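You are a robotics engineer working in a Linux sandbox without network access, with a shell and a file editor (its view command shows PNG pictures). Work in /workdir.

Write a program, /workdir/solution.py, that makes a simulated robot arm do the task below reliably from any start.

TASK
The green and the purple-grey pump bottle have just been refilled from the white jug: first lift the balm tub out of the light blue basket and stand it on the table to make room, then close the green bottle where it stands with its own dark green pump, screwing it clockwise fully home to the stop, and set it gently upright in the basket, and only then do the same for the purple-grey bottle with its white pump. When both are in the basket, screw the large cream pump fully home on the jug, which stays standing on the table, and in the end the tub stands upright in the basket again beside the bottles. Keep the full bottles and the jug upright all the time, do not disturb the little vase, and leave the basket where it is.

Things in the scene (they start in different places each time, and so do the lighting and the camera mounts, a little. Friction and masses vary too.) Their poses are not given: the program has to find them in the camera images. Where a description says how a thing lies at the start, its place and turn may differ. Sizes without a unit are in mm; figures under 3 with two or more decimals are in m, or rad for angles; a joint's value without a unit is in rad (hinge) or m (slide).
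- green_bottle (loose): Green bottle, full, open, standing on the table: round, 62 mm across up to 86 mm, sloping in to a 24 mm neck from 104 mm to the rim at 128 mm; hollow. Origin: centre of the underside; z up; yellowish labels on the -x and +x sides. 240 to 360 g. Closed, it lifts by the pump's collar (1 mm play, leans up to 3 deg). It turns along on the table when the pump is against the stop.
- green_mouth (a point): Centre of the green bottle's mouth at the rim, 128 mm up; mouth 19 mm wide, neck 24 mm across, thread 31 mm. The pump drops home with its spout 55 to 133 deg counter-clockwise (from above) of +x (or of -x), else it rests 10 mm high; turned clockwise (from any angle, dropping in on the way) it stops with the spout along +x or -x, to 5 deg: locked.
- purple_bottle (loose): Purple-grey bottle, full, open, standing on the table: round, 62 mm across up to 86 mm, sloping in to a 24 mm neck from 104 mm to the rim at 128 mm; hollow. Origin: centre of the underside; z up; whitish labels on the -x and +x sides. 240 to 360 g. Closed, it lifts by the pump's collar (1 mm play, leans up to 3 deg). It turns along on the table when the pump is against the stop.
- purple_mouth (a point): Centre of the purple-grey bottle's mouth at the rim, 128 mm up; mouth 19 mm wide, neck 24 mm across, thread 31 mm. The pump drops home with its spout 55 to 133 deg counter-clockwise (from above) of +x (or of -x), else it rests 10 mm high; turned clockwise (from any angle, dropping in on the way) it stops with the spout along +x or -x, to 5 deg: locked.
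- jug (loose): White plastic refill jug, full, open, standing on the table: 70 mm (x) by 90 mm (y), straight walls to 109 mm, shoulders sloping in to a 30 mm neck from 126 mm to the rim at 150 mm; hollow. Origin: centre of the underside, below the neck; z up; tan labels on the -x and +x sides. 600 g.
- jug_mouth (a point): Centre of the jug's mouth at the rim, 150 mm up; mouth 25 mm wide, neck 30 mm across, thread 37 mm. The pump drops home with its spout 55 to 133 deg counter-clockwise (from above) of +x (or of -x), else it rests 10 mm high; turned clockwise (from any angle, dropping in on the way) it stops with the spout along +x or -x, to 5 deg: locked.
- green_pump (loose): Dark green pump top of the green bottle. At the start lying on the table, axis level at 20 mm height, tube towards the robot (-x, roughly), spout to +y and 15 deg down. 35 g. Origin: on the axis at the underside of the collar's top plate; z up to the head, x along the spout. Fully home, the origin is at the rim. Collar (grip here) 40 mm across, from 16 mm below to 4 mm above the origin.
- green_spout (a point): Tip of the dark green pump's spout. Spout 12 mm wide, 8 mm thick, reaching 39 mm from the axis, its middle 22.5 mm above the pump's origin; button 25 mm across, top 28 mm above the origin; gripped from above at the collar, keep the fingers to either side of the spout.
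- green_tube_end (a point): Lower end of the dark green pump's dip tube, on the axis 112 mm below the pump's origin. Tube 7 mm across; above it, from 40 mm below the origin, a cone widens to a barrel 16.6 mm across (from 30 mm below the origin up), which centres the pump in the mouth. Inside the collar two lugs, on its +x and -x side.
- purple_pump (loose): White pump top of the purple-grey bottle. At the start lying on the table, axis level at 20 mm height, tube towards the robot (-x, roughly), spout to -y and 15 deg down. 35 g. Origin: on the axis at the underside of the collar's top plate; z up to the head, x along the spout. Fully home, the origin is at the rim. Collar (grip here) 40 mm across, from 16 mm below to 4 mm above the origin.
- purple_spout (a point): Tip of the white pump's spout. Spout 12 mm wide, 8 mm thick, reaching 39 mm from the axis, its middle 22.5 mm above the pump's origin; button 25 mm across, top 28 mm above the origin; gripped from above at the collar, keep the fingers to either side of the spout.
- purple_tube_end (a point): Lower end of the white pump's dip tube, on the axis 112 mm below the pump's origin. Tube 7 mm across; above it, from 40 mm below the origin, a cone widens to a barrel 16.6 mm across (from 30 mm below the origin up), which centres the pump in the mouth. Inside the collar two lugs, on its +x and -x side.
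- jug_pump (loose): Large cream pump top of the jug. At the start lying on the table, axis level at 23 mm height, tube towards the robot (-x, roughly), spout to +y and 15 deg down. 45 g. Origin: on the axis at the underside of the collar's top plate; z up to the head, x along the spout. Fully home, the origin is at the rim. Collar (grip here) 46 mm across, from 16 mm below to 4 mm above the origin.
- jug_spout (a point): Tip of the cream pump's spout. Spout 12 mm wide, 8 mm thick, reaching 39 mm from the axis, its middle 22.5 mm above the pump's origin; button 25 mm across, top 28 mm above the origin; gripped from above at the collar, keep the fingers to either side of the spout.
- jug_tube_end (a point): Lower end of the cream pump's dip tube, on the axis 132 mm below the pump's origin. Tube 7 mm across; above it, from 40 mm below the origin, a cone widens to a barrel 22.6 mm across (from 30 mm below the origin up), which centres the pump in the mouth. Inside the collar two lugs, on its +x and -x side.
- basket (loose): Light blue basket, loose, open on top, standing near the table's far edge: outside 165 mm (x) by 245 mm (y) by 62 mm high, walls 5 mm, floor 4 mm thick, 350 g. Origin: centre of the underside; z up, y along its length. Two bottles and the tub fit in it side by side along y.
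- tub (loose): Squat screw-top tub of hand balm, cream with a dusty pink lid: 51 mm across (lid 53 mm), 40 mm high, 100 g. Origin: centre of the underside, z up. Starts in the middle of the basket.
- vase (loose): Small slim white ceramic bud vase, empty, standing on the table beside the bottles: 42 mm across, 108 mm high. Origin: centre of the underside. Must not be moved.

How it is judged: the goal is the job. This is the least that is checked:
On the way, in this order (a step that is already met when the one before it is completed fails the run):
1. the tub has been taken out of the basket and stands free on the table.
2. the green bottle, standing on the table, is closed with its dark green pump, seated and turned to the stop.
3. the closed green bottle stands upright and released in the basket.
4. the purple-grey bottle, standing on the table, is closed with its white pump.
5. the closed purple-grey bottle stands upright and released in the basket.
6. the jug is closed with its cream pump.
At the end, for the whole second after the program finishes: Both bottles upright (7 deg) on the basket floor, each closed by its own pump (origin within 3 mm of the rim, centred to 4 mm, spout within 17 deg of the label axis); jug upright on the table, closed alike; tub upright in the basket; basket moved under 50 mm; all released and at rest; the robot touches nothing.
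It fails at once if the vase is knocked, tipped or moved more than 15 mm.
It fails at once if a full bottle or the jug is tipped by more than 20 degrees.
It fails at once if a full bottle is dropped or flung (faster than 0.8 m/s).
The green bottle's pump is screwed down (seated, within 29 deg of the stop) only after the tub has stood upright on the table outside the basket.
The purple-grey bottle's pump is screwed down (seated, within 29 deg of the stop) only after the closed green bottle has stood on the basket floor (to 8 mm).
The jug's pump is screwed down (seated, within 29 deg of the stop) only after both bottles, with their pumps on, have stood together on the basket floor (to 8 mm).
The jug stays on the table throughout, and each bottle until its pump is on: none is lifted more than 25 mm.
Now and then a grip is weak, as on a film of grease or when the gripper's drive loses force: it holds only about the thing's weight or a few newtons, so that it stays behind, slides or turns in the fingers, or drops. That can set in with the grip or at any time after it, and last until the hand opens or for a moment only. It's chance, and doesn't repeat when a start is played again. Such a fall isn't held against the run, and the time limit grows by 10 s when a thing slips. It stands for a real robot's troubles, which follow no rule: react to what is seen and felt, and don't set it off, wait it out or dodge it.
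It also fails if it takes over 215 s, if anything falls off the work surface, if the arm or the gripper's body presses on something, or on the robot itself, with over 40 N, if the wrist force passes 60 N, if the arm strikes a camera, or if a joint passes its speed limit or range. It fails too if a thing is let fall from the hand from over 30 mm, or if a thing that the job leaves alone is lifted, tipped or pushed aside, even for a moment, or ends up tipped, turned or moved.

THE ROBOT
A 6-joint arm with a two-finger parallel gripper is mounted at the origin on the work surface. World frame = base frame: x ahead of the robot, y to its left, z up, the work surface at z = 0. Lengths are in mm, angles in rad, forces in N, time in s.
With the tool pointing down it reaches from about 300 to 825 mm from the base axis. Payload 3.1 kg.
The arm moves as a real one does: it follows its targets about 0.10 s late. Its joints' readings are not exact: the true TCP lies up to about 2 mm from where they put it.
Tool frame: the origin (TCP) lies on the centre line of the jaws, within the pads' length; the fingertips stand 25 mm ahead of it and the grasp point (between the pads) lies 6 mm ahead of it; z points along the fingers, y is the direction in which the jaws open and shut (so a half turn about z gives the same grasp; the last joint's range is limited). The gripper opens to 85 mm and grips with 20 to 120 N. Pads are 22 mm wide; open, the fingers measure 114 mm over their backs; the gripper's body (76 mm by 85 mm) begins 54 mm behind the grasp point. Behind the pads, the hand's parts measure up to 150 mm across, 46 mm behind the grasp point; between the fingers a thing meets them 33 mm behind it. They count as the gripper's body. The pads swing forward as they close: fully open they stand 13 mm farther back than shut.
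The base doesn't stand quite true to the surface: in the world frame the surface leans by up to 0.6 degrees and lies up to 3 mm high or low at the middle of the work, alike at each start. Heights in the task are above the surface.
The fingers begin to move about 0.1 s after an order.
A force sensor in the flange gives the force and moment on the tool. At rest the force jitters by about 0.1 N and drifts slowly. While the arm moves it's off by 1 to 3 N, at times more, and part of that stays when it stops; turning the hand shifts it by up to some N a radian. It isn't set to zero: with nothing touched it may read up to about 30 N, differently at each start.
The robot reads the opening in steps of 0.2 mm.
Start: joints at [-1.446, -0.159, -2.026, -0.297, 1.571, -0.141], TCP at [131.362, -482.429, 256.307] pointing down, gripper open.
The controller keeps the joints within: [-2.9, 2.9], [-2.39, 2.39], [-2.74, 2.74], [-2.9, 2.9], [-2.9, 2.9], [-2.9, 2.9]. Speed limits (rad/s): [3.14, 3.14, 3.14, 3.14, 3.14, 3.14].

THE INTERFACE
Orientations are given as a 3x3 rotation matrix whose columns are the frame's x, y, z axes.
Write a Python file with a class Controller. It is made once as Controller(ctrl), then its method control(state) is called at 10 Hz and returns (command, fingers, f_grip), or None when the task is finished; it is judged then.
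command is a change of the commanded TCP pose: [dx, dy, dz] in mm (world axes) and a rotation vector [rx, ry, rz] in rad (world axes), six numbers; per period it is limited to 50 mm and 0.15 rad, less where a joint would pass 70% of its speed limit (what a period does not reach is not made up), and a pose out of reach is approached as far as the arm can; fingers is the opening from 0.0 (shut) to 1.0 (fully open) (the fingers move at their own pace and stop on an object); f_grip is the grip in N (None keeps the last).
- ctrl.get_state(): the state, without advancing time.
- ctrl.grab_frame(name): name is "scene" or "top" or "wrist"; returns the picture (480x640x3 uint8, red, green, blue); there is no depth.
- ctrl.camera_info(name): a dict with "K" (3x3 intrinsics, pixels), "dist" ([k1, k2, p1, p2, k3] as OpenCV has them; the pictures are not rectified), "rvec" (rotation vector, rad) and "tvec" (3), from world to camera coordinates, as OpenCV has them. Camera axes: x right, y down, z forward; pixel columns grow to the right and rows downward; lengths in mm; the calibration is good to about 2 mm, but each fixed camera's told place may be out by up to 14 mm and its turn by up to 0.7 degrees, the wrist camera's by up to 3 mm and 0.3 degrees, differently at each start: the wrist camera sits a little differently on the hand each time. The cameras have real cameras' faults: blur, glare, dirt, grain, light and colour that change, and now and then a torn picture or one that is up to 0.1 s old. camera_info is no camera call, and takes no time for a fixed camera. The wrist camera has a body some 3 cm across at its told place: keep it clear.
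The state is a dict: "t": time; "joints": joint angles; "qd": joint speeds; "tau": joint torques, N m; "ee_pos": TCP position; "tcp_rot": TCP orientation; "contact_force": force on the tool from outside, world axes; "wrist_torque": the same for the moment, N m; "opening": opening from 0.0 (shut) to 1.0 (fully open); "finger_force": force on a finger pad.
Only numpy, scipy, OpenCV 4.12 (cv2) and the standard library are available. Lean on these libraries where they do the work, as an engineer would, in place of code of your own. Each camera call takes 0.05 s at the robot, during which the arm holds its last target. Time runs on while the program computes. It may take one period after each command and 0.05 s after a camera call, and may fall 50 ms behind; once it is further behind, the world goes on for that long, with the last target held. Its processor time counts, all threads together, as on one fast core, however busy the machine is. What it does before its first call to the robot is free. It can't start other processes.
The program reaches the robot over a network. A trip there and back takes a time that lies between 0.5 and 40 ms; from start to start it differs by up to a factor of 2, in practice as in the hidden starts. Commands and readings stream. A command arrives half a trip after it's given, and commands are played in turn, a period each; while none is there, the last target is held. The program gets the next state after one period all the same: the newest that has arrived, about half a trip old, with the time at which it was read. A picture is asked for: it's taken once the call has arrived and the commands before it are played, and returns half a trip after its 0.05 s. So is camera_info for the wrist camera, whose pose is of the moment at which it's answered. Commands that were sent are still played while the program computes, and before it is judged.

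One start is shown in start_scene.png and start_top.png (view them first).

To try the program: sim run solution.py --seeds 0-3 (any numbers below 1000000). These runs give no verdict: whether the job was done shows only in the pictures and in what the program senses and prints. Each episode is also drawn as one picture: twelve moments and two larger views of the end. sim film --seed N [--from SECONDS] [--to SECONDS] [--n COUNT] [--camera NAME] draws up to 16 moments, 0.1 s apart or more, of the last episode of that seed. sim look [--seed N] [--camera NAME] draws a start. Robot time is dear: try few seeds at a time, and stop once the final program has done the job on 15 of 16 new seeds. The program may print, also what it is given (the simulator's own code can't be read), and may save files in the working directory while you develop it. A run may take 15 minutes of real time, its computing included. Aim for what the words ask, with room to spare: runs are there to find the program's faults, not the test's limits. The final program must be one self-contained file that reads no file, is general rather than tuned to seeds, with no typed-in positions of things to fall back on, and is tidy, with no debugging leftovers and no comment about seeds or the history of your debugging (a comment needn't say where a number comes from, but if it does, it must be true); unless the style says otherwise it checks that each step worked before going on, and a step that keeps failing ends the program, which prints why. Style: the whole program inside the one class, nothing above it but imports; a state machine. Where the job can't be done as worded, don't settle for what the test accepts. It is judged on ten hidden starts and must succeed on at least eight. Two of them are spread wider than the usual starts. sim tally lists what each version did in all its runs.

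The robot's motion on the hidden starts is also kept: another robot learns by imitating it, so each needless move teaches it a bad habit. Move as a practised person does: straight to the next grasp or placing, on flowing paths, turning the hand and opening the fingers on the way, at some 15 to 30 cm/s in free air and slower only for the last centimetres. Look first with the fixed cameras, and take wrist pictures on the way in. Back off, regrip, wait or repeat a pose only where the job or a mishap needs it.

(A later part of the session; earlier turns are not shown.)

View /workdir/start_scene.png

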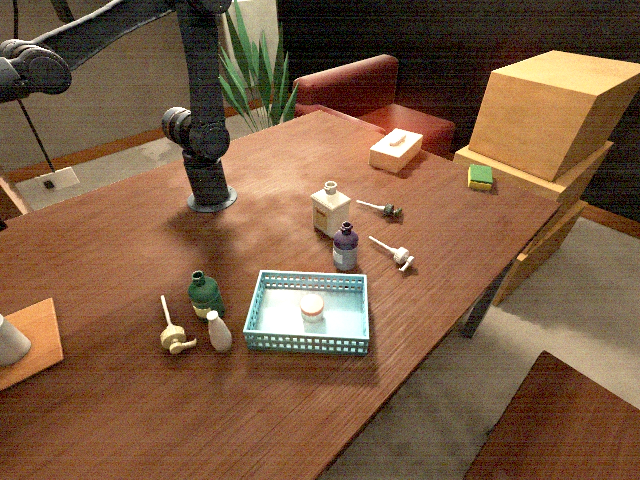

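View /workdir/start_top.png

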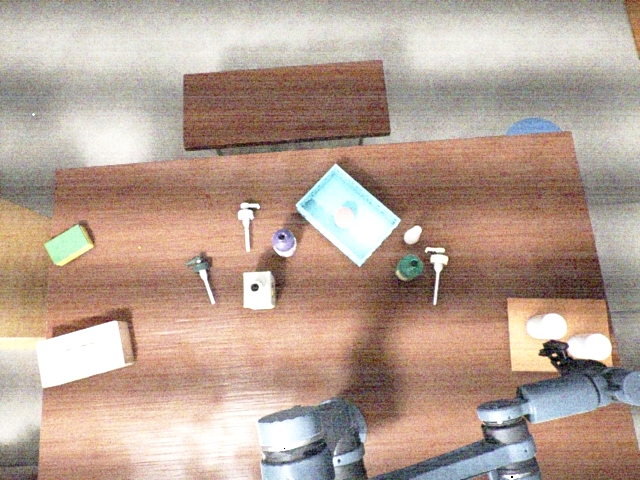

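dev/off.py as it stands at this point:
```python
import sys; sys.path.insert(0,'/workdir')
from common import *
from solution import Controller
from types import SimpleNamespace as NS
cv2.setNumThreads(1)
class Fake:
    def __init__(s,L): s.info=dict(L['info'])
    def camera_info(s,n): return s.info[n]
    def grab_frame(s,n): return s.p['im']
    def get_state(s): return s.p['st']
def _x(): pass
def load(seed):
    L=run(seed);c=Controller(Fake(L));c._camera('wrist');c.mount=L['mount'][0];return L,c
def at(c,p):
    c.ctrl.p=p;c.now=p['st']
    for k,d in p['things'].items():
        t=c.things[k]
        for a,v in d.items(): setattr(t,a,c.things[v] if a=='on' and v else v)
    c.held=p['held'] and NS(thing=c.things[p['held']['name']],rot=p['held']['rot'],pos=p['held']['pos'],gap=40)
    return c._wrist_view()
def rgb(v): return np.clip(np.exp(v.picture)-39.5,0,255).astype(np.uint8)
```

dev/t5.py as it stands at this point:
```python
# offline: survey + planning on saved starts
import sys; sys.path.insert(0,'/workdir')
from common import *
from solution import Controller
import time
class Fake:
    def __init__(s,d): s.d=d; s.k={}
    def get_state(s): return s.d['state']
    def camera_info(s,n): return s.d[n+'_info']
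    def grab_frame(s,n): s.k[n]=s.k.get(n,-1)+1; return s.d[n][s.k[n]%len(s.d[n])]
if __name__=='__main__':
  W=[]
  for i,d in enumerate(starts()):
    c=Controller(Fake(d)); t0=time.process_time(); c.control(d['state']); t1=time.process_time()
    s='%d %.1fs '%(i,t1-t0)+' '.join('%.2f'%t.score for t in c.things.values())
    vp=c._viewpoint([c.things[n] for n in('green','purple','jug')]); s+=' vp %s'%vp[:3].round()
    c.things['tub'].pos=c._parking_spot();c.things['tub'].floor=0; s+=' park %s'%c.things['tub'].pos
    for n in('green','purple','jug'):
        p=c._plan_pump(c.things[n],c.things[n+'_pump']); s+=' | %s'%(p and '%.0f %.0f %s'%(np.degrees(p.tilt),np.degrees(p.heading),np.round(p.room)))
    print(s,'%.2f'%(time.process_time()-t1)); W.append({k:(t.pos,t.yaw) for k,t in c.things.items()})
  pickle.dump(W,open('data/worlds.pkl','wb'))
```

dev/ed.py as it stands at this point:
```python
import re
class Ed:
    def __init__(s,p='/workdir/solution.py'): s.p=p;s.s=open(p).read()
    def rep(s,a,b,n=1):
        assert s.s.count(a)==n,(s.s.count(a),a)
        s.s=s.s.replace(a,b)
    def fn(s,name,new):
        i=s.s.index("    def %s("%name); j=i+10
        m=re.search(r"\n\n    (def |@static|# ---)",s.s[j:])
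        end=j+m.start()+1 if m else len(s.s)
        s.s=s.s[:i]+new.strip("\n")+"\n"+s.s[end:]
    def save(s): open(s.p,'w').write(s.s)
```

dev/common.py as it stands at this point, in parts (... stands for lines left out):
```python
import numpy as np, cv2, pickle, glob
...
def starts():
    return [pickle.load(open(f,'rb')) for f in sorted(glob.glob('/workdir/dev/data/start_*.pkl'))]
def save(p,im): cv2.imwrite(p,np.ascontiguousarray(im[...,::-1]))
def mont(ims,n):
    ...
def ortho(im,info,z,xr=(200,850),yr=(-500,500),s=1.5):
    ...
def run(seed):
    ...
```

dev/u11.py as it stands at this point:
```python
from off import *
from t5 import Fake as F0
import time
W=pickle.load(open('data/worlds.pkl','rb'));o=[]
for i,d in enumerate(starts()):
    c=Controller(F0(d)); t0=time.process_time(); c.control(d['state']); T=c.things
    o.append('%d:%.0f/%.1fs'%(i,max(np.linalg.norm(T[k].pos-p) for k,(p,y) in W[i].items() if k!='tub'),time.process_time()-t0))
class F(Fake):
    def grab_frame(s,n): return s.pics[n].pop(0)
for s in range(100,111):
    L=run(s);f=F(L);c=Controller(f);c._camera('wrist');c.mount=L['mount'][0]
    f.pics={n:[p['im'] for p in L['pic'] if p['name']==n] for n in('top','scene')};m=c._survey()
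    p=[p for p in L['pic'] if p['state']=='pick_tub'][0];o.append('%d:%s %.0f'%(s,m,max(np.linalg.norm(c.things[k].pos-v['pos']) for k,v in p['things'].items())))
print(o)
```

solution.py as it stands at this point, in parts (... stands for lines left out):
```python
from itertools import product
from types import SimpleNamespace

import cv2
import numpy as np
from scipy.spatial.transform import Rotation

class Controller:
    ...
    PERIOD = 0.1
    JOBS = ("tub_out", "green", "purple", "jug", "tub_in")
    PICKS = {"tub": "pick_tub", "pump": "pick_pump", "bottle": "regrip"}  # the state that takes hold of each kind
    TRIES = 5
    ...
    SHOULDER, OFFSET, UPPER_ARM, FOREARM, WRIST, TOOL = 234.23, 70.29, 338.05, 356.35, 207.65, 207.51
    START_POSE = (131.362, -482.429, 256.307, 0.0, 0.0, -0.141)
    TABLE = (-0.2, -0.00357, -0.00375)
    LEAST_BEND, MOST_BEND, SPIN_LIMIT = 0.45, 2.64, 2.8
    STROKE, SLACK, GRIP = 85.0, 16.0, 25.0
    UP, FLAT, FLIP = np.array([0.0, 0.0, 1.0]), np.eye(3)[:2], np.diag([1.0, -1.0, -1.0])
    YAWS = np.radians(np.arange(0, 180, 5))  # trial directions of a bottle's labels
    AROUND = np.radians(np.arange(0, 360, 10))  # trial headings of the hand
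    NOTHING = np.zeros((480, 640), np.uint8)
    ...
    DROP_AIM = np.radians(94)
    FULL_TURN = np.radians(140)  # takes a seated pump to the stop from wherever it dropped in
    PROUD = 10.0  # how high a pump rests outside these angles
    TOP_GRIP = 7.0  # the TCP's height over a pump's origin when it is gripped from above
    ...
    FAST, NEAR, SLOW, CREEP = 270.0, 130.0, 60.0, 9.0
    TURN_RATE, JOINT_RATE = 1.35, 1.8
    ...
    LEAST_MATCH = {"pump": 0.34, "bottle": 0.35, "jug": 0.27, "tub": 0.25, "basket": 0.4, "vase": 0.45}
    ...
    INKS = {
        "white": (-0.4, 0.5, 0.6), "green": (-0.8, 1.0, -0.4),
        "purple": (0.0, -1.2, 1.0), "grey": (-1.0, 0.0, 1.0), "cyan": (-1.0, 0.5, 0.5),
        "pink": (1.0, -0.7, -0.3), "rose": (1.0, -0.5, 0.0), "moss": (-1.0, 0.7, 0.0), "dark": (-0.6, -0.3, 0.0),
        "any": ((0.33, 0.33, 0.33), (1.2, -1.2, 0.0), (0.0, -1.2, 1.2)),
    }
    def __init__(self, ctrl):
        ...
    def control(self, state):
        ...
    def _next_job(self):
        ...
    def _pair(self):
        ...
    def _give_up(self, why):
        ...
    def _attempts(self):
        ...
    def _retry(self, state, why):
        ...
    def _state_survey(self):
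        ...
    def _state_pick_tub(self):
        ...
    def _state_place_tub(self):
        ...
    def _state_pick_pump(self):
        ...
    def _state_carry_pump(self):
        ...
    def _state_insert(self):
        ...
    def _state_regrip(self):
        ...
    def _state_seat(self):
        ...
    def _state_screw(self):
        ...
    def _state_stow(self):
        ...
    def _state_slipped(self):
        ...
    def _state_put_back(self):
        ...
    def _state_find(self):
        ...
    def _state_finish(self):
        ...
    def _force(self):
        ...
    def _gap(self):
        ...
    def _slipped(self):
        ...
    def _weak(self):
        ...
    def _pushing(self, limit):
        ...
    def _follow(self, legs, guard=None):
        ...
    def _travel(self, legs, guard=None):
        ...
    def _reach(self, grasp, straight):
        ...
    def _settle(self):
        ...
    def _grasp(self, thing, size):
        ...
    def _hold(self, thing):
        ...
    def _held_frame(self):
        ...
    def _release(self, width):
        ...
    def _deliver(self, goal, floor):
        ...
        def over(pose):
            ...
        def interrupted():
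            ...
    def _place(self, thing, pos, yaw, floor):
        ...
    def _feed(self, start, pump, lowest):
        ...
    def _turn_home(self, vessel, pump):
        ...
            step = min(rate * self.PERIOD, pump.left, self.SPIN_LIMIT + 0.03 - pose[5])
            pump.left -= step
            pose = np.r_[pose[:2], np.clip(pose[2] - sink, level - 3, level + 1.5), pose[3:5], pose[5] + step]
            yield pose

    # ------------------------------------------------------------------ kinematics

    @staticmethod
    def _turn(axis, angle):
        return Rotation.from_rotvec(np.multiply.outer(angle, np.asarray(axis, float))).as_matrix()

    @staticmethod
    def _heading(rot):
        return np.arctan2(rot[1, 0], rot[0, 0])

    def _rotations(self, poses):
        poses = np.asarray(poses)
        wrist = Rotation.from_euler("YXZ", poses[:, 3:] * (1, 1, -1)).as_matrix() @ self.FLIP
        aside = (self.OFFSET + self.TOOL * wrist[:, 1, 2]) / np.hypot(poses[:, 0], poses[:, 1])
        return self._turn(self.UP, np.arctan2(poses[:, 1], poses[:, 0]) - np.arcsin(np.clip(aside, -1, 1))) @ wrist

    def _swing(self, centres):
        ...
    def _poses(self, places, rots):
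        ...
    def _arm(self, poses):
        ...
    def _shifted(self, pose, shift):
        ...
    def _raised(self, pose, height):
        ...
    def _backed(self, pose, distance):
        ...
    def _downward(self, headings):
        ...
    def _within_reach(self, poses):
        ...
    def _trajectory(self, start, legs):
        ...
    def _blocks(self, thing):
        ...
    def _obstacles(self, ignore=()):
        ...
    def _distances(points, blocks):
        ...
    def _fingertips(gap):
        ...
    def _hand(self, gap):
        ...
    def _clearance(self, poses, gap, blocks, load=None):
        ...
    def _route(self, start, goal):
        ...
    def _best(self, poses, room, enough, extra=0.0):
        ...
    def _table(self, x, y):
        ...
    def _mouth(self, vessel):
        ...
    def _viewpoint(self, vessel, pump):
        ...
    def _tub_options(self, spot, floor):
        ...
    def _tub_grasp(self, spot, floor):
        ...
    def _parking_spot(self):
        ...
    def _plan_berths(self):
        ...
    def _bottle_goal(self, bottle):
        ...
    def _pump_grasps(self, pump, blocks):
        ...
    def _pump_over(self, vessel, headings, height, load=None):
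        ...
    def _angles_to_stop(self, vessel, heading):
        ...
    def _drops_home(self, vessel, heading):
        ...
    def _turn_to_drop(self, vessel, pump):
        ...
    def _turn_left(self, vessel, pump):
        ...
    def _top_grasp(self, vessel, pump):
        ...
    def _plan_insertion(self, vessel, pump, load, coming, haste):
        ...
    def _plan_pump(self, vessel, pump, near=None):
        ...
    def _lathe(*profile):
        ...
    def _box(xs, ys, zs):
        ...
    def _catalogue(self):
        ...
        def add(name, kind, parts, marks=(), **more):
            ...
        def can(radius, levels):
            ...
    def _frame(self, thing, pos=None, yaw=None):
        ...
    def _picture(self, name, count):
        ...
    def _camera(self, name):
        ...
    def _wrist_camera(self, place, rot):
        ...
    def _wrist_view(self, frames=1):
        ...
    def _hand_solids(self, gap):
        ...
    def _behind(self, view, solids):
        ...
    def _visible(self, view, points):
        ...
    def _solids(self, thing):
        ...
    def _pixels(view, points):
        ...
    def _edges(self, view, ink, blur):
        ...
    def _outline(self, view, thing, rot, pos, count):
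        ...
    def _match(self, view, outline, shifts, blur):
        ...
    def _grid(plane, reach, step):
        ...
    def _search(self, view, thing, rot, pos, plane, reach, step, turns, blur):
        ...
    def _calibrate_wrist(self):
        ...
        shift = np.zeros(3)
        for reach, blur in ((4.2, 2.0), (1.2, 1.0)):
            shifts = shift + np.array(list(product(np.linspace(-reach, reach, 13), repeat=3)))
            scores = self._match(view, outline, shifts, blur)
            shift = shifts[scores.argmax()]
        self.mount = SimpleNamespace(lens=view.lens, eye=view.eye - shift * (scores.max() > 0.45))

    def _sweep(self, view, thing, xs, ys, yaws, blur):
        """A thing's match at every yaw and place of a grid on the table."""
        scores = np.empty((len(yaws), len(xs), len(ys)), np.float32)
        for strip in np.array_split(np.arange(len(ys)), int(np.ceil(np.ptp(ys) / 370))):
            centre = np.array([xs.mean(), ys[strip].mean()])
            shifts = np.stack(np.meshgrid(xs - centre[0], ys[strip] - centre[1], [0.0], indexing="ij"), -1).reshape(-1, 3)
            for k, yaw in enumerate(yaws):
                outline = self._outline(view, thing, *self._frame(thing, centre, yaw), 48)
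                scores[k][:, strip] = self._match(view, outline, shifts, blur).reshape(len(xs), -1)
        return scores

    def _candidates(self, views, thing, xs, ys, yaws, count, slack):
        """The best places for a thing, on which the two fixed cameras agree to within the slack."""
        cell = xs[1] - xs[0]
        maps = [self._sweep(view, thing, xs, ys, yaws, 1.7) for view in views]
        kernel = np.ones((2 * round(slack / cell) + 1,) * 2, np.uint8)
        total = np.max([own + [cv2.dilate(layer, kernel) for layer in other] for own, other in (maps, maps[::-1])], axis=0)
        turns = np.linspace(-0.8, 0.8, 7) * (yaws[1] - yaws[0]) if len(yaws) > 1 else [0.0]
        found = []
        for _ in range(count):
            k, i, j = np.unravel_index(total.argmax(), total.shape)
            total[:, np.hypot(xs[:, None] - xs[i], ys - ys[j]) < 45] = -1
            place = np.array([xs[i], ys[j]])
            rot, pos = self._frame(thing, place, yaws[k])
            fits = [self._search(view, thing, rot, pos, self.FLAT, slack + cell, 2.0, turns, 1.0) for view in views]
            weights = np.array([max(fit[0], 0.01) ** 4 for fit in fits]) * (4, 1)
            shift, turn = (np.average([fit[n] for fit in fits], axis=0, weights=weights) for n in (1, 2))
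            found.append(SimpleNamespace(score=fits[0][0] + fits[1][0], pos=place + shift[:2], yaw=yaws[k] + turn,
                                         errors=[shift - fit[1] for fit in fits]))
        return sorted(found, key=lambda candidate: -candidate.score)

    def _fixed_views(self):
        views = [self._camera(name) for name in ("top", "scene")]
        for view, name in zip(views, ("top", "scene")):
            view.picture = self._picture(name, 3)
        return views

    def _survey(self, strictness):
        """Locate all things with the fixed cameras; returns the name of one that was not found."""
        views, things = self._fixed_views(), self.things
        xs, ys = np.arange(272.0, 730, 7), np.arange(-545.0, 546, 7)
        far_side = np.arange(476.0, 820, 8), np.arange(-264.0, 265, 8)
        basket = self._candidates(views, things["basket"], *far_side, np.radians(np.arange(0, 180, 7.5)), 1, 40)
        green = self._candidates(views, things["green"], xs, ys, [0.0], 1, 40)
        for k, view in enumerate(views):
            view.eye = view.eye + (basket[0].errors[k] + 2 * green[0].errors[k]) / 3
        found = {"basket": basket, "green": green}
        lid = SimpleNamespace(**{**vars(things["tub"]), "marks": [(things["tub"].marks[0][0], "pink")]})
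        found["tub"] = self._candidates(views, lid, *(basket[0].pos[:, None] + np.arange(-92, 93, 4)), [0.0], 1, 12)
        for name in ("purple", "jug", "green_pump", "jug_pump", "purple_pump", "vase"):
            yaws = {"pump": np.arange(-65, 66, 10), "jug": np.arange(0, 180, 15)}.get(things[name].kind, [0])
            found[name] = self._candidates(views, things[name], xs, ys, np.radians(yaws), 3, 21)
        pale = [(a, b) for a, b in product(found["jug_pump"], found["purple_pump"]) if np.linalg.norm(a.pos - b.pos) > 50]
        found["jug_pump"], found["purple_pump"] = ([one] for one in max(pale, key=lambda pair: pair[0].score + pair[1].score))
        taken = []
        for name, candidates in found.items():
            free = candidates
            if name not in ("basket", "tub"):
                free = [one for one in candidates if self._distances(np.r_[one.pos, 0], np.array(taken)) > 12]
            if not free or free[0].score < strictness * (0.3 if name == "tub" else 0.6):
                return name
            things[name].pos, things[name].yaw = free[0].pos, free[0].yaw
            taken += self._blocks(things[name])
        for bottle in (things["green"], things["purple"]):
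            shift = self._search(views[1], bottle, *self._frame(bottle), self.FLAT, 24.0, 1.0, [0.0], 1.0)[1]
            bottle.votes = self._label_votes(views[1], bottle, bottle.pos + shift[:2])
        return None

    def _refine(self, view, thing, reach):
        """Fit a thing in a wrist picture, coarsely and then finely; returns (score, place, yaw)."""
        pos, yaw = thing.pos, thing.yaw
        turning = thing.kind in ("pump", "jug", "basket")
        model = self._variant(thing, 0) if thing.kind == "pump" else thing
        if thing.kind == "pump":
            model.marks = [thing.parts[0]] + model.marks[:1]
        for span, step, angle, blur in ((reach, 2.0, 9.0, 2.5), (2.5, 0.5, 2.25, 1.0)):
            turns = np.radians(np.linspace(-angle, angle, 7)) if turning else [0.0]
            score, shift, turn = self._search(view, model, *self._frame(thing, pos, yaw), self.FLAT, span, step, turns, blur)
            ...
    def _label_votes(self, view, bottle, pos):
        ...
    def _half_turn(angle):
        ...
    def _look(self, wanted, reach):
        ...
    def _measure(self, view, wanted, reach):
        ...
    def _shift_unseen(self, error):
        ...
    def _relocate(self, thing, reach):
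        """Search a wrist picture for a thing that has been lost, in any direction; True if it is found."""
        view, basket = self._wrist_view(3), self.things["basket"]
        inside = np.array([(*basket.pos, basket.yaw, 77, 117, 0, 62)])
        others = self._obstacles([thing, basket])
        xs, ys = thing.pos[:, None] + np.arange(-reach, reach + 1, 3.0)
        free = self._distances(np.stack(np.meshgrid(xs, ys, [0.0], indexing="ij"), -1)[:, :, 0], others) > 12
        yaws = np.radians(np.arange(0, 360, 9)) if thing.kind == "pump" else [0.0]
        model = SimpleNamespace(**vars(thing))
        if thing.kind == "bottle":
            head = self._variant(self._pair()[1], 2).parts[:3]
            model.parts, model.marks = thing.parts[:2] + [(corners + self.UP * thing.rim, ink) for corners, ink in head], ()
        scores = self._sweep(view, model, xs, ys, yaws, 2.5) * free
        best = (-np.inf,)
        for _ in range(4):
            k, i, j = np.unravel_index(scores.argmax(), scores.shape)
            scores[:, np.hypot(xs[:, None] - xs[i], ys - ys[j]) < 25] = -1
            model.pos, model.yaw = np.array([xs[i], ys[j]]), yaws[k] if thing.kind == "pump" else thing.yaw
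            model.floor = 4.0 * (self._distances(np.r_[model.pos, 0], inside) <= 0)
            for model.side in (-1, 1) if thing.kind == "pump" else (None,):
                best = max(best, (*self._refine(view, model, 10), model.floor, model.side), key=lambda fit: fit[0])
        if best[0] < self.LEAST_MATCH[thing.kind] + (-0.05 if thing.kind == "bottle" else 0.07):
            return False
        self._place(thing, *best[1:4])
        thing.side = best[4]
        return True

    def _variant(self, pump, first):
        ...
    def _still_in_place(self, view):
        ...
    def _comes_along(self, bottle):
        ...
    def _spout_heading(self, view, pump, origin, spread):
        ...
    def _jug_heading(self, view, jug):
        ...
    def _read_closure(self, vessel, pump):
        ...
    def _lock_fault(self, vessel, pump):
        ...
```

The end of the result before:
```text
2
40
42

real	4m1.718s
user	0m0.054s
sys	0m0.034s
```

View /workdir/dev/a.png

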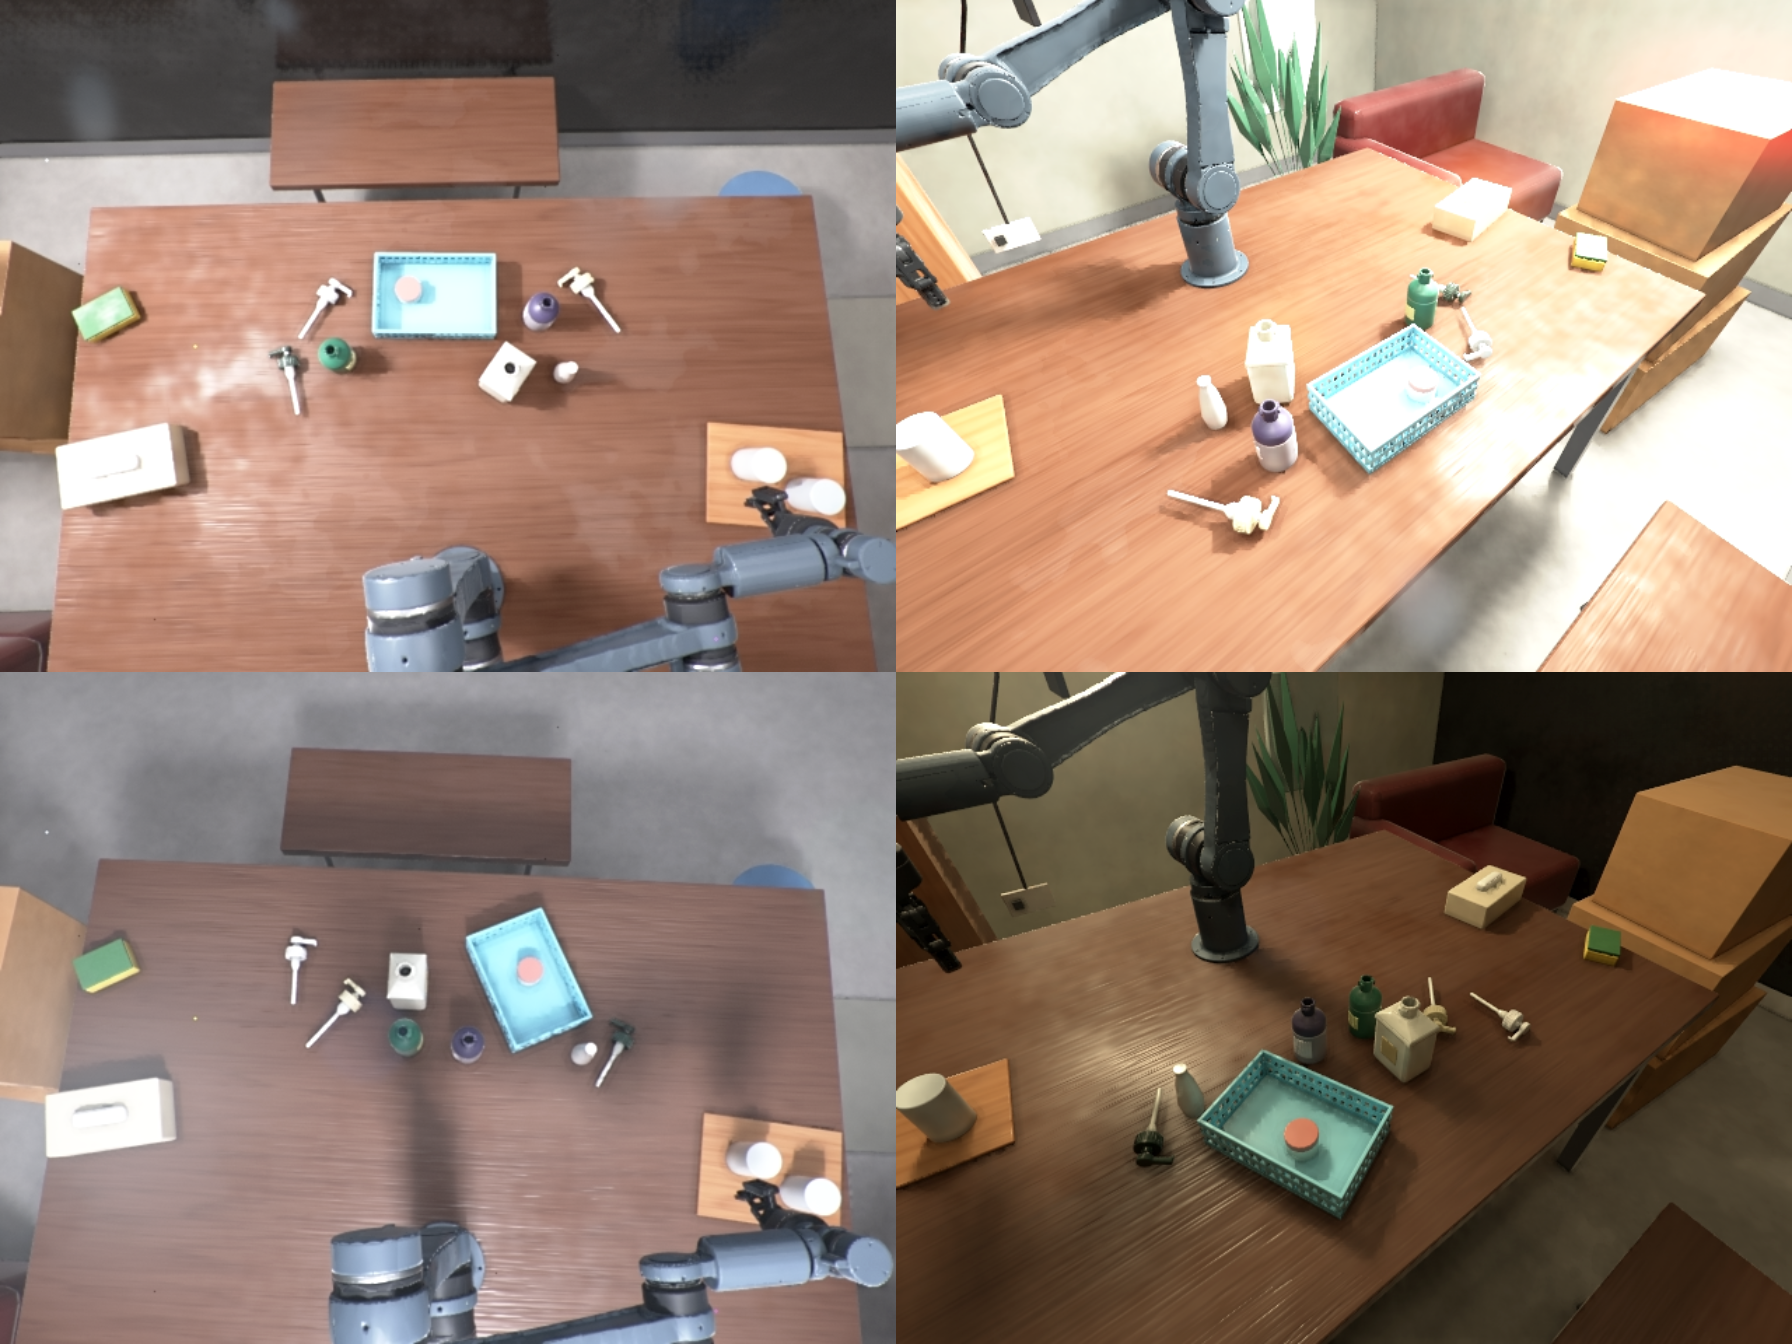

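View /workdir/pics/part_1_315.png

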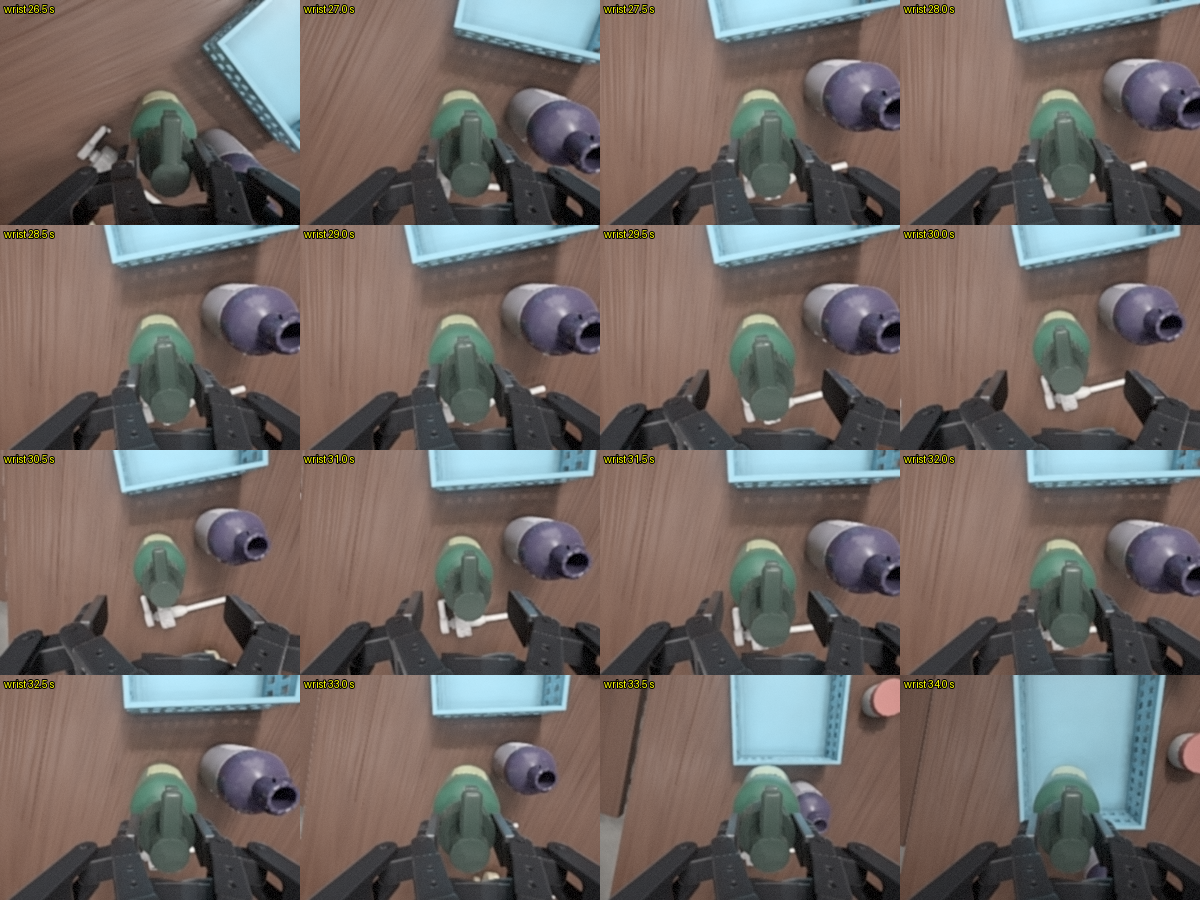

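```bash
cd /workdir/dev; cat > w1.py <<'E'
from off import *
from t5 import Fake as F0
from multiprocessing import Pool
FILES=sorted(glob.glob('data2/*.pkl'))+sorted(glob.glob('data/start_*.pkl'))
def one(i):
    d=pickle.load(open(FILES[i],'rb'));c=Controller(F0(d));c._calibrate_wrist();o=c._candidates;log=[]
    def cand(views,t,*a):
        r=o(views,t,*a);log.append((t.name,[(round(f.score,2),f.pos.round().tolist(),round(np.degrees(f.yaw))) for f in r]));return r
    c._candidates=cand;m=c._survey(1.0)
    v=c._fixed_views()[0];im=rgb(v)
    for t in c.things.values():
        if t.pos is None: continue
        for _,pts,_ in c._outline(v,t,*c._frame(t),60):
            for u in c._pixels(v,pts): cv2.circle(im,tuple(u.round().astype(int)),0,{'g':(0,255,0),'p':(255,0,255),'j':(255,200,0),'v':(0,0,255)}.get(t.name[0],(255,0,0)),-1)
    u=c._pixels(v,np.array([540,0,30.]));im=cv2.getRectSubPix(im,(400,200),tuple(map(float,u)));cv2.putText(im,'%d %s'%(i,m or ''),(5,15),0,.5,(255,255,0),1)
    return m,log,im,{k:(t.pos,t.yaw) for k,t in c.things.items()}
if __name__=='__main__':
    I=eval(sys.argv[1]);R=Pool(4).map(one,I)
    for i,(m,log,im,_) in zip(I,R):
        if m or len(I)<5:
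            print(i,m)
            for l in log: print('  ',l)
    save('a.png',mont([r[2] for r in R],5 if len(I)>4 else 2));pickle.dump(dict(zip(I,[(r[0],r[1],r[3]) for r in R])),open('w1.pkl','wb'))
E
time python3 w1.py "range(42)"
```

View /workdir/dev/a.png

```text
0 jug_pump
   ('basket', [(1.74, [578.0, 42.0], -2)])
   ('green', [(1.51, [454.0, 239.0], 0)])
   ('tub', [(1.04, [590.0, 98.0], 0)])
   ('purple', [(1.69, [539.0, -170.0], 0), (0.9, [456.0, 241.0], 0), (0.72, [622.0, 140.0], 0)])
   ('jug', [(1.13, [412.0, -91.0], 56), (0.55, [610.0, -33.0], 0), (0.51, [547.0, 215.0], 82)])
   ('green_pump', [(1.23, [601.0, -264.0], 35), (1.07, [448.0, 345.0], 12), (0.86, [585.0, 265.0], -34)])
   ('jug_pump', [(1.7, [607.0, -258.0], 35), (0.99, [591.0, 262.0], -32), (0.78, [583.0, -272.0], 37)])
   ('purple_pump', [(1.45, [592.0, 262.0], -32), (1.29, [608.0, -257.0], 35), (0.95, [586.0, -268.0], 37)])
   ('vase', [(1.79, [416.0, -215.0], 0), (1.01, [534.0, -153.0], 0), (0.88, [590.0, -258.0], 0)])
1 vase
   ('basket', [(1.75, [546.0, -149.0], 114)])
   ('green', [(1.57, [414.0, 88.0], 0)])
   ('tub', [(1.82, [566.0, -155.0], 0)])
   ('purple', [(1.61, [405.0, -34.0], 0), (0.85, [414.0, 89.0], 0), (0.61, [525.0, 89.0], 0)])
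   ('jug', [(1.31, [524.0, 89.0], 90), (0.66, [620.0, -152.0], 113), (0.53, [415.0, 89.0], 90)])
   ('green_pump', [(1.43, [436.0, -348.0], -28), (0.99, [585.0, 322.0], -4), (0.98, [484.0, 211.0], -40)])
   ('jug_pump', [(1.57, [492.0, 204.0], -40), (1.34, [592.0, 329.0], 2), (0.91, [610.0, 329.0], 1)])
   ('purple_pump', [(1.72, [591.0, 330.0], 2), (1.27, [494.0, 208.0], -38), (0.82, [673.0, -147.0], -68)])
   ('vase', [(0.95, [401.0, 93.0], 0), (0.95, [481.0, 207.0], 0), (0.89, [481.0, 207.0], 0)])

real	0m54.987s
user	3m4.632s
sys	0m5.165s
```

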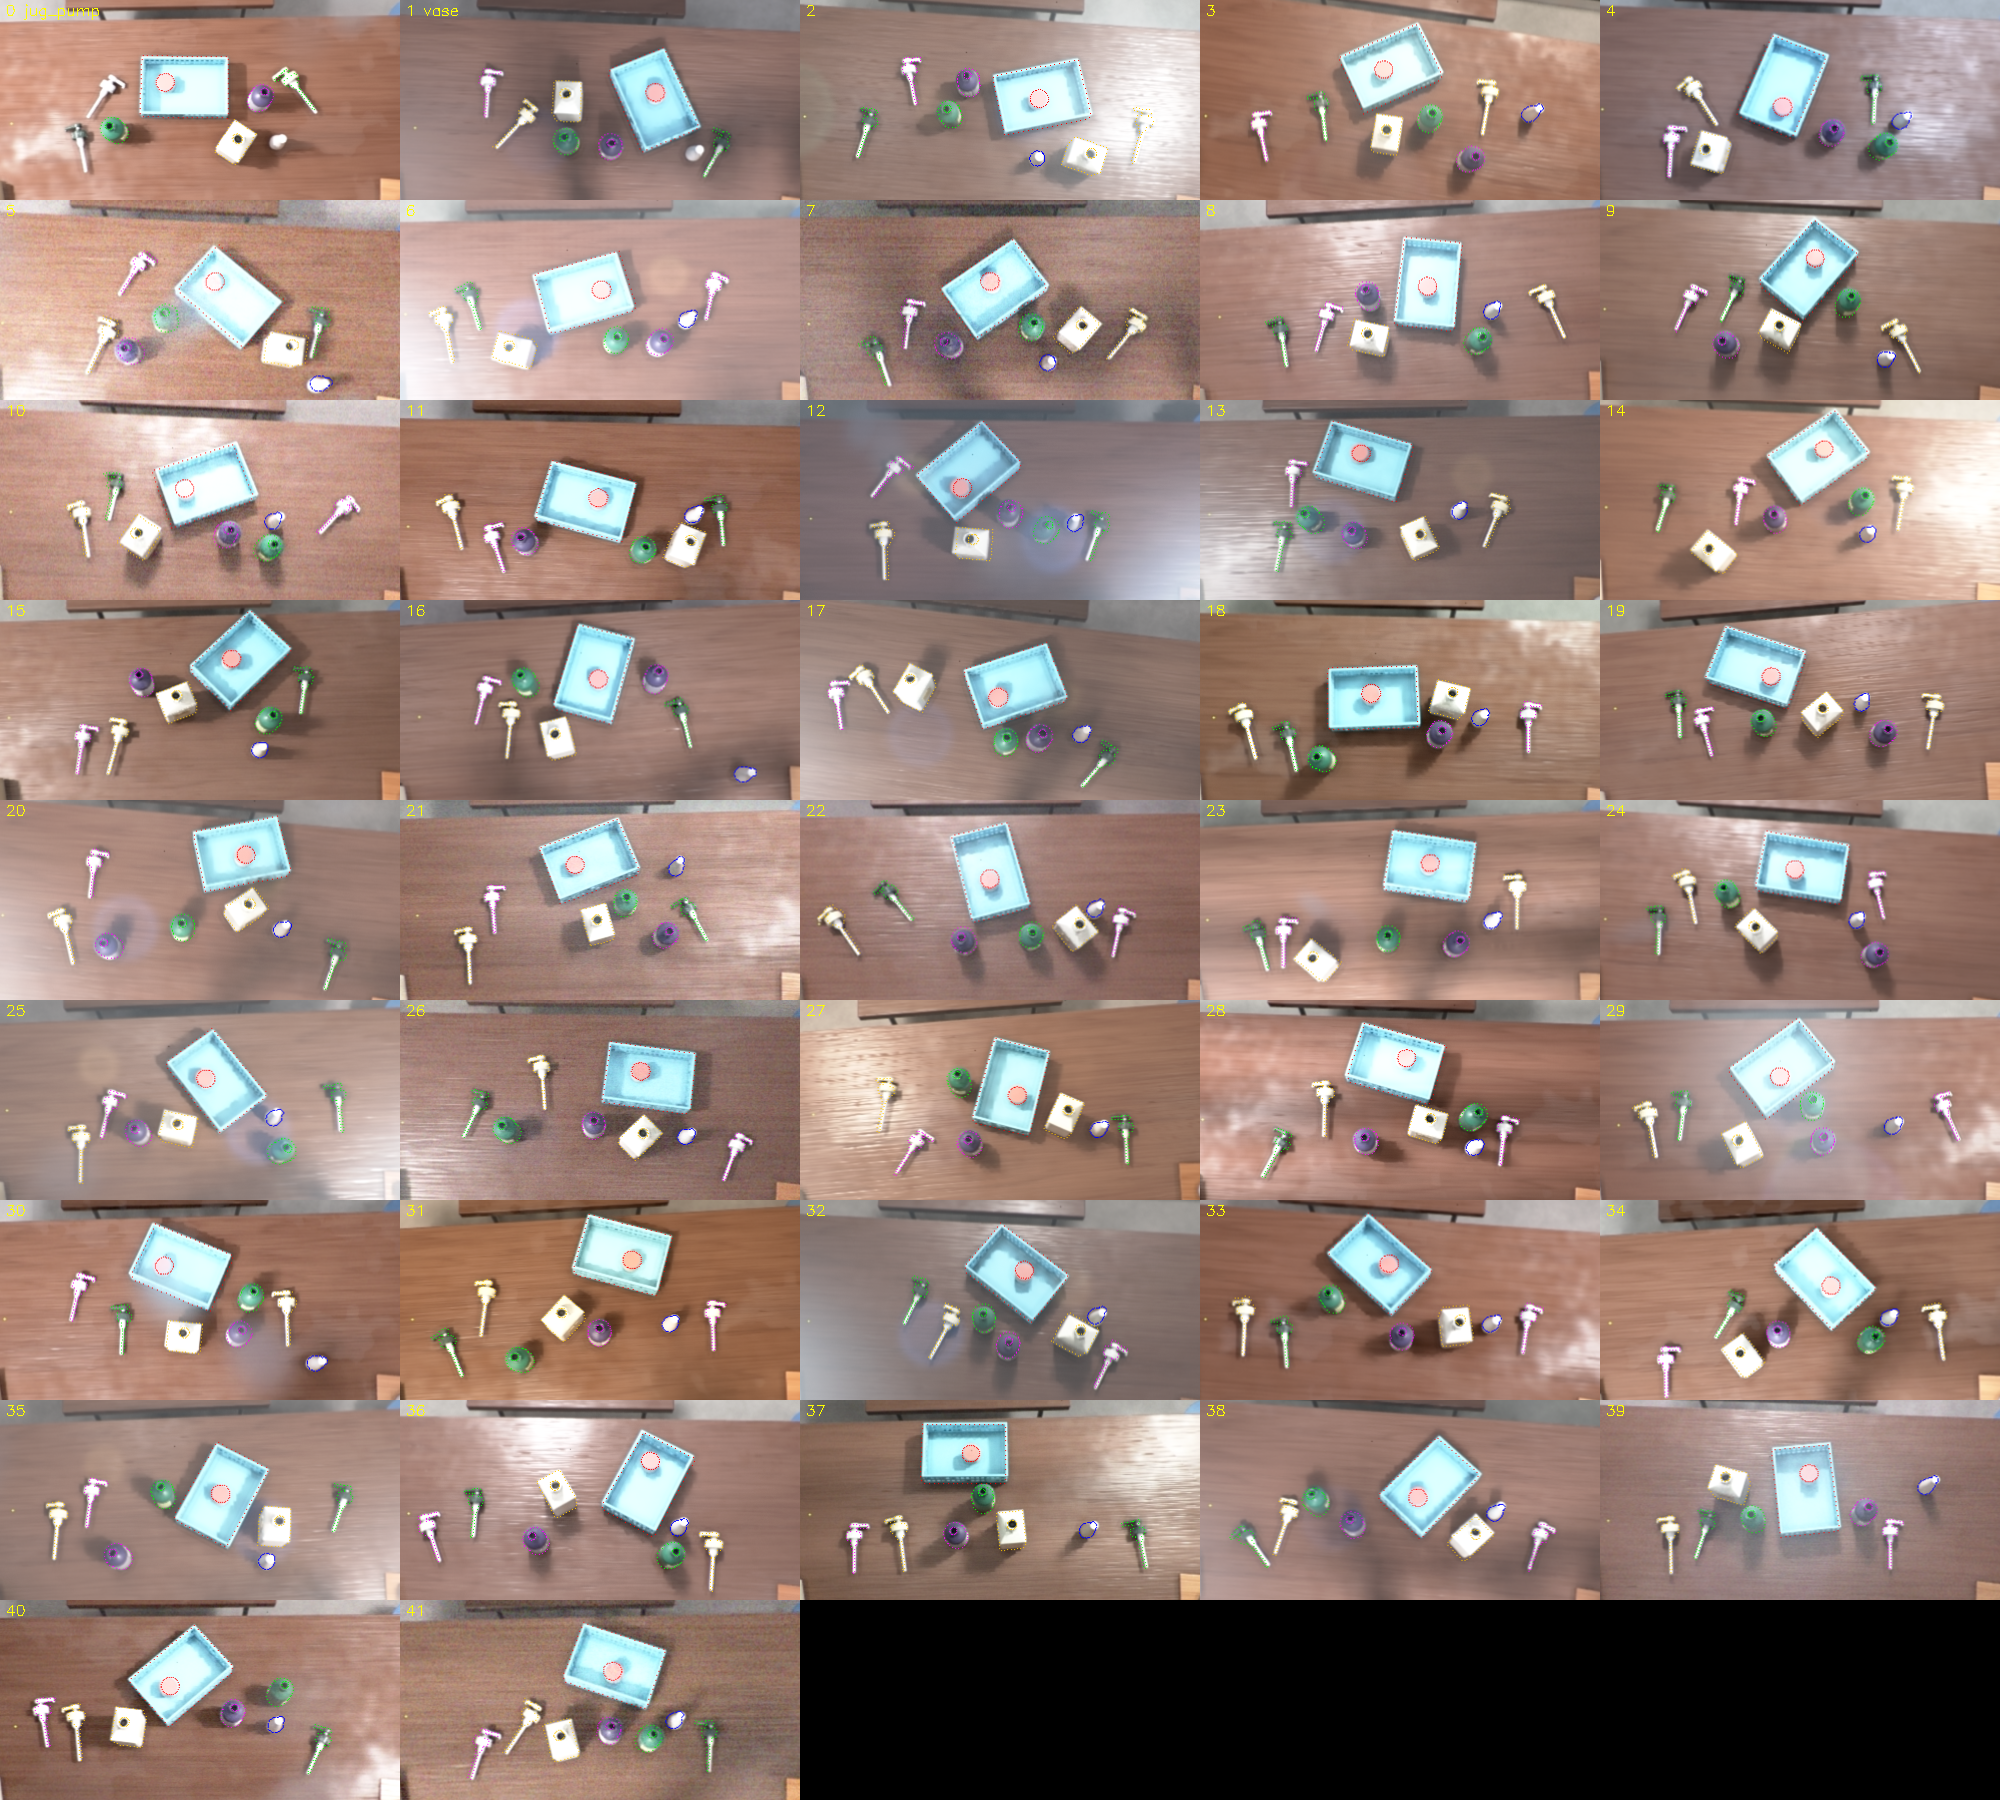

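```bash
cd /workdir/dev; cp w1.pkl w1_old.pkl; python3 - <<'E'
from ed import Ed
e=Ed();rep,fn=e.rep,e.fn
rep("from itertools import product","from itertools import combinations, product")
rep('''    def _candidates(self, views, thing, xs, ys, yaws, count, slack):
        """The best places for a thing, on which the two fixed cameras agree to within the slack."""
''','''    def _candidates(self, views, thing, xs, ys, yaws, count, slack, taken=()):
        """The best places for a thing outside the taken blocks, on which the fixed cameras agree to within the slack."""
''')
rep('''        turns = np.linspace(-0.8, 0.8, 7)''','''        if taken:
            total[:, self._distances(self._cells(xs, ys), np.array(taken)) < 15] = -1
        turns = np.linspace(-0.8, 0.8, 7)''')
rep("    def _sweep(self",'''    @staticmethod
    def _cells(xs, ys):
        return np.stack(np.meshgrid(xs, ys, [0.0], indexing="ij"), -1)[:, :, 0]

    def _sweep(self''')
rep('''np.stack(np.meshgrid(xs - centre[0], ys[strip] - centre[1], [0.0], indexing="ij"), -1).reshape(-1, 3)''','''self._cells(xs - centre[0], ys[strip] - centre[1]).reshape(-1, 3)''')
rep('''np.stack(np.meshgrid(xs, ys, [0.0], indexing="ij"), -1)[:, :, 0], others)''','''self._cells(xs, ys), others)''')
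fn("_survey",'''
    def _survey(self, strictness):
        """Locate all things with the fixed cameras; returns the name of one that was not found."""
        views, things = self._fixed_views(), self.things
        xs, ys = np.arange(272.0, 730, 7), np.arange(-545.0, 546, 7)
        far_side = np.arange(476.0, 820, 8), np.arange(-264.0, 265, 8)
        basket = self._candidates(views, things["basket"], *far_side, np.radians(np.arange(0, 180, 7.5)), 1, 40)[0]
        taken = [(*basket.pos, basket.yaw, 82.5, 122.5, 0, 62)]
        green = self._candidates(views, things["green"], xs, ys, [0.0], 1, 40, taken)[0]
        for k, view in enumerate(views):
            view.eye = view.eye + (basket.errors[k] + 2 * green.errors[k]) / 3
        lid = SimpleNamespace(**{**vars(things["tub"]), "marks": [(things["tub"].marks[0][0], "pink")]})
        tub = self._candidates(views, lid, *(basket.pos[:, None] + np.arange(-92, 93, 4)), [0.0], 1, 12)[0]
        found = {"basket": basket, "green": green, "tub": tub}
        pumps = ("green_pump", "jug_pump", "purple_pump")
        for names, yaws in ((("purple",), [0]), (("jug",), range(0, 180, 15)), (pumps, range(-65, 66, 10)), (("vase",), [0])):
            self._adopt(found, taken)
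            options = product(*(self._candidates(views, things[name], xs, ys, np.radians(yaws), 4, 21, taken) for name in names))
            found.update(zip(names, max(options, key=self._joint_score)))
        self._adopt(found, taken)
        for bottle in (things["green"], things["purple"]):
            shift = self._search(views[1], bottle, *self._frame(bottle), self.FLAT, 24.0, 1.0, [0.0], 1.0)[1]
            bottle.votes = self._label_votes(views[1], bottle, bottle.pos + shift[:2])
        return next((name for name, fit in found.items() if fit.score < strictness * (0.3 if name == "tub" else 0.6)), None)

    def _adopt(self, found, taken):
        """Believe the things to be where they were found, and add them to the taken blocks."""
        for name, fit in found.items():
            self.things[name].pos, self.things[name].yaw = fit.pos, fit.yaw
            taken += [block for block in self._blocks(self.things[name]) if block not in taken]

    @staticmethod
    def _joint_score(fits):
        """The score of fits of things that look alike; no two of them can be in one place."""
        return sum(fit.score for fit in fits) - 10 * sum(np.linalg.norm(a.pos - b.pos) < 45 for a, b in combinations(fits, 2))
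''')
rep('''            found.append(SimpleNamespace(score=fits[0][0] + fits[1][0], pos=place + shift[:2], yaw=yaws[k] + turn,
                                         errors=[shift - fit[1] for fit in fits]))
''','''            score = fits[0][0] + fits[1][0]
            if taken and self._distances(np.r_[place, 0] + shift, np.array(taken)) < 12:
                score /= 2
            found.append(SimpleNamespace(score=score, pos=place + shift[:2], yaw=yaws[k] + turn,
                                         errors=[shift - fit[1] for fit in fits]))
''')
e.save()
E
awk 'length>128 {print NR": "$0}' ../solution.py; python3 w1.py "range(72)"; python3 - <<'E'
import pickle,numpy as np
N=pickle.load(open('w1.pkl','rb'));O=pickle.load(open('w1_old.pkl','rb'));W=pickle.load(open('data/worlds.pkl','rb'))
M={}
for i,(m,log,P) in N.items():
    ref=O[i][2] if i<42 else W[i-42]
    d={k:np.linalg.norm(P[k][0]-ref[k][0]) for k in P if ref[k][0] is not None and not(k=='tub' and i>=42)}
    if max(d.values())>5: print(i,{k:round(v) for k,v in d.items() if v>5})
    for n,c in log:
        own=[x[0] for x in c if np.linalg.norm(x[1]-P[n][0])<2][0]
        oth=[x[0] for x in c if np.linalg.norm(x[1]-P[n][0])>40 and all(np.linalg.norm(x[1]-P[k][0])>45 for k in P if 'pump' in k and 'pump' in n)]
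        M.setdefault(n,[]).append((own,own-max(oth+[0]),i))
    L=dict(log);S=np.array([[max([x[0] for x in L[a] if np.linalg.norm(x[1]-P[b][0])<30]+[.5]) for b in('green_pump','jug_pump','purple_pump')] for a in('green_pump','jug_pump','purple_pump')])
    import itertools
    M.setdefault('swap',[]).append((0,np.trace(S)-max(S[range(3),p].sum() for p in list(itertools.permutations(range(3)))[1:]),i))
for n,v in M.items(): print(n,'low',[(a,i) for a,b,i in sorted(v)[:3]],'margin',[(round(b,2),i) for a,b,i in sorted(v,key=lambda x:x[1])[:4]])
E
python3 w1.py "[0,1]"
```

View /workdir/dev/a.png

```text
1140:             options = product(*(self._candidates(views, things[name], xs, ys, np.radians(yaws), 4, 21, taken) for name in names))
0 {'green_pump': 628}
basket low [(1.38, 70), (1.43, 17), (1.46, 53)] margin [(1.38, 70), (1.43, 17), (1.46, 53), (1.48, 34)]
green low [(1.24, 39), (1.28, 35), (1.35, 5)] margin [(1.24, 39), (1.28, 35), (1.35, 5), (1.36, 63)]
tub low [(0.83, 50), (0.99, 51), (1.04, 0)] margin [(0.83, 50), (0.99, 51), (1.04, 0), (1.11, 42)]
purple low [(1.11, 18), (1.18, 53), (1.23, 12)] margin [(0.53, 18), (0.55, 53), (0.61, 7), (0.65, 70)]
jug low [(0.92, 39), (0.96, 2), (0.98, 58)] margin [(0.33, 39), (0.48, 63), (0.49, 2), (0.52, 9)]
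green_pump low [(0.97, 39), (1.07, 0), (1.12, 13)] margin [(0.97, 39), (1.07, 0), (1.12, 13), (1.15, 42)]
jug_pump low [(1.07, 53), (1.21, 7), (1.23, 2)] margin [(0.66, 26), (0.68, 5), (0.78, 24), (0.98, 15)]
purple_pump low [(1.28, 54), (1.34, 50), (1.36, 53)] margin [(0.71, 50), (0.72, 59), (0.79, 5), (0.79, 53)]
vase low [(1.02, 1), (1.06, 48), (1.18, 68)] margin [(0.25, 1), (0.32, 48), (0.41, 68), (0.49, 16)]
swap low [(0, 39), (0, 53), (0, 50)] margin [(np.float64(0.52), 39), (np.float64(0.52), 53), (np.float64(0.56), 50), (np.float64(0.57), 17)]
0 None
   ('basket', [(1.74, [578.0, 42.0], -2)])
   ('green', [(1.51, [454.0, 239.0], 0)])
   ('tub', [(1.04, [590.0, 98.0], 0)])
   ('purple', [(1.69, [539.0, -170.0], 0), (0.84, [545.0, -181.0], 0), (0.61, [414.0, -92.0], 0), (0.6, [411.0, -228.0], 0)])
   ('jug', [(1.13, [412.0, -91.0], 56), (0.51, [547.0, 215.0], 82), (0.47, [445.0, 338.0], 145), (0.45, [556.0, -265.0], 123)])
   ('green_pump', [(1.23, [601.0, -264.0], 35), (1.07, [448.0, 345.0], 12), (0.86, [585.0, 265.0], -34), (0.76, [576.0, -285.0], 31)])
   ('jug_pump', [(1.7, [607.0, -258.0], 35), (0.99, [591.0, 262.0], -32), (0.78, [583.0, -272.0], 37), (0.65, [455.0, 347.0], 12)])
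   ('purple_pump', [(1.45, [592.0, 262.0], -32), (1.29, [608.0, -257.0], 35), (0.95, [586.0, -268.0], 37), (0.64, [281.0, -506.0], -8)])
   ('vase', [(1.79, [416.0, -215.0], 0), (0.62, [407.0, 487.0], 0), (0.47, [532.0, -154.0], 0), (0.34, [447.0, 256.0], 0)])
1 None
   ('basket', [(1.75, [546.0, -149.0], 114)])
   ('green', [(1.57, [414.0, 88.0], 0)])
   ('tub', [(1.82, [566.0, -155.0], 0)])
   ('purple', [(1.61, [405.0, -34.0], 0), (0.61, [525.0, 89.0], 0), (0.32, [401.0, 100.0], 0), (0.27, [447.0, 84.0], 0)])
   ('jug', [(1.31, [524.0, 89.0], 90), (0.48, [565.0, 91.0], 90), (0.46, [441.0, -300.0], 127), (0.36, [724.0, -126.0], 29)])
   ('green_pump', [(1.43, [436.0, -348.0], -28), (0.99, [585.0, 322.0], -4), (0.98, [484.0, 211.0], -40), (0.91, [503.0, 199.0], -38)])
   ('jug_pump', [(1.57, [492.0, 204.0], -40), (1.34, [592.0, 329.0], 2), (0.91, [610.0, 329.0], 1), (0.35, [595.0, -27.0], 25)])
   ('purple_pump', [(1.72, [591.0, 330.0], 2), (1.27, [494.0, 208.0], -38), (1.04, [482.0, 222.0], -36), (0.44, [598.0, -30.0], 24)])
   ('vase', [(1.02, [400.0, -263.0], 0), (0.77, [274.0, -524.0], 0), (0.38, [519.0, 114.0], 0), (0.37, [612.0, -41.0], 0)])
```

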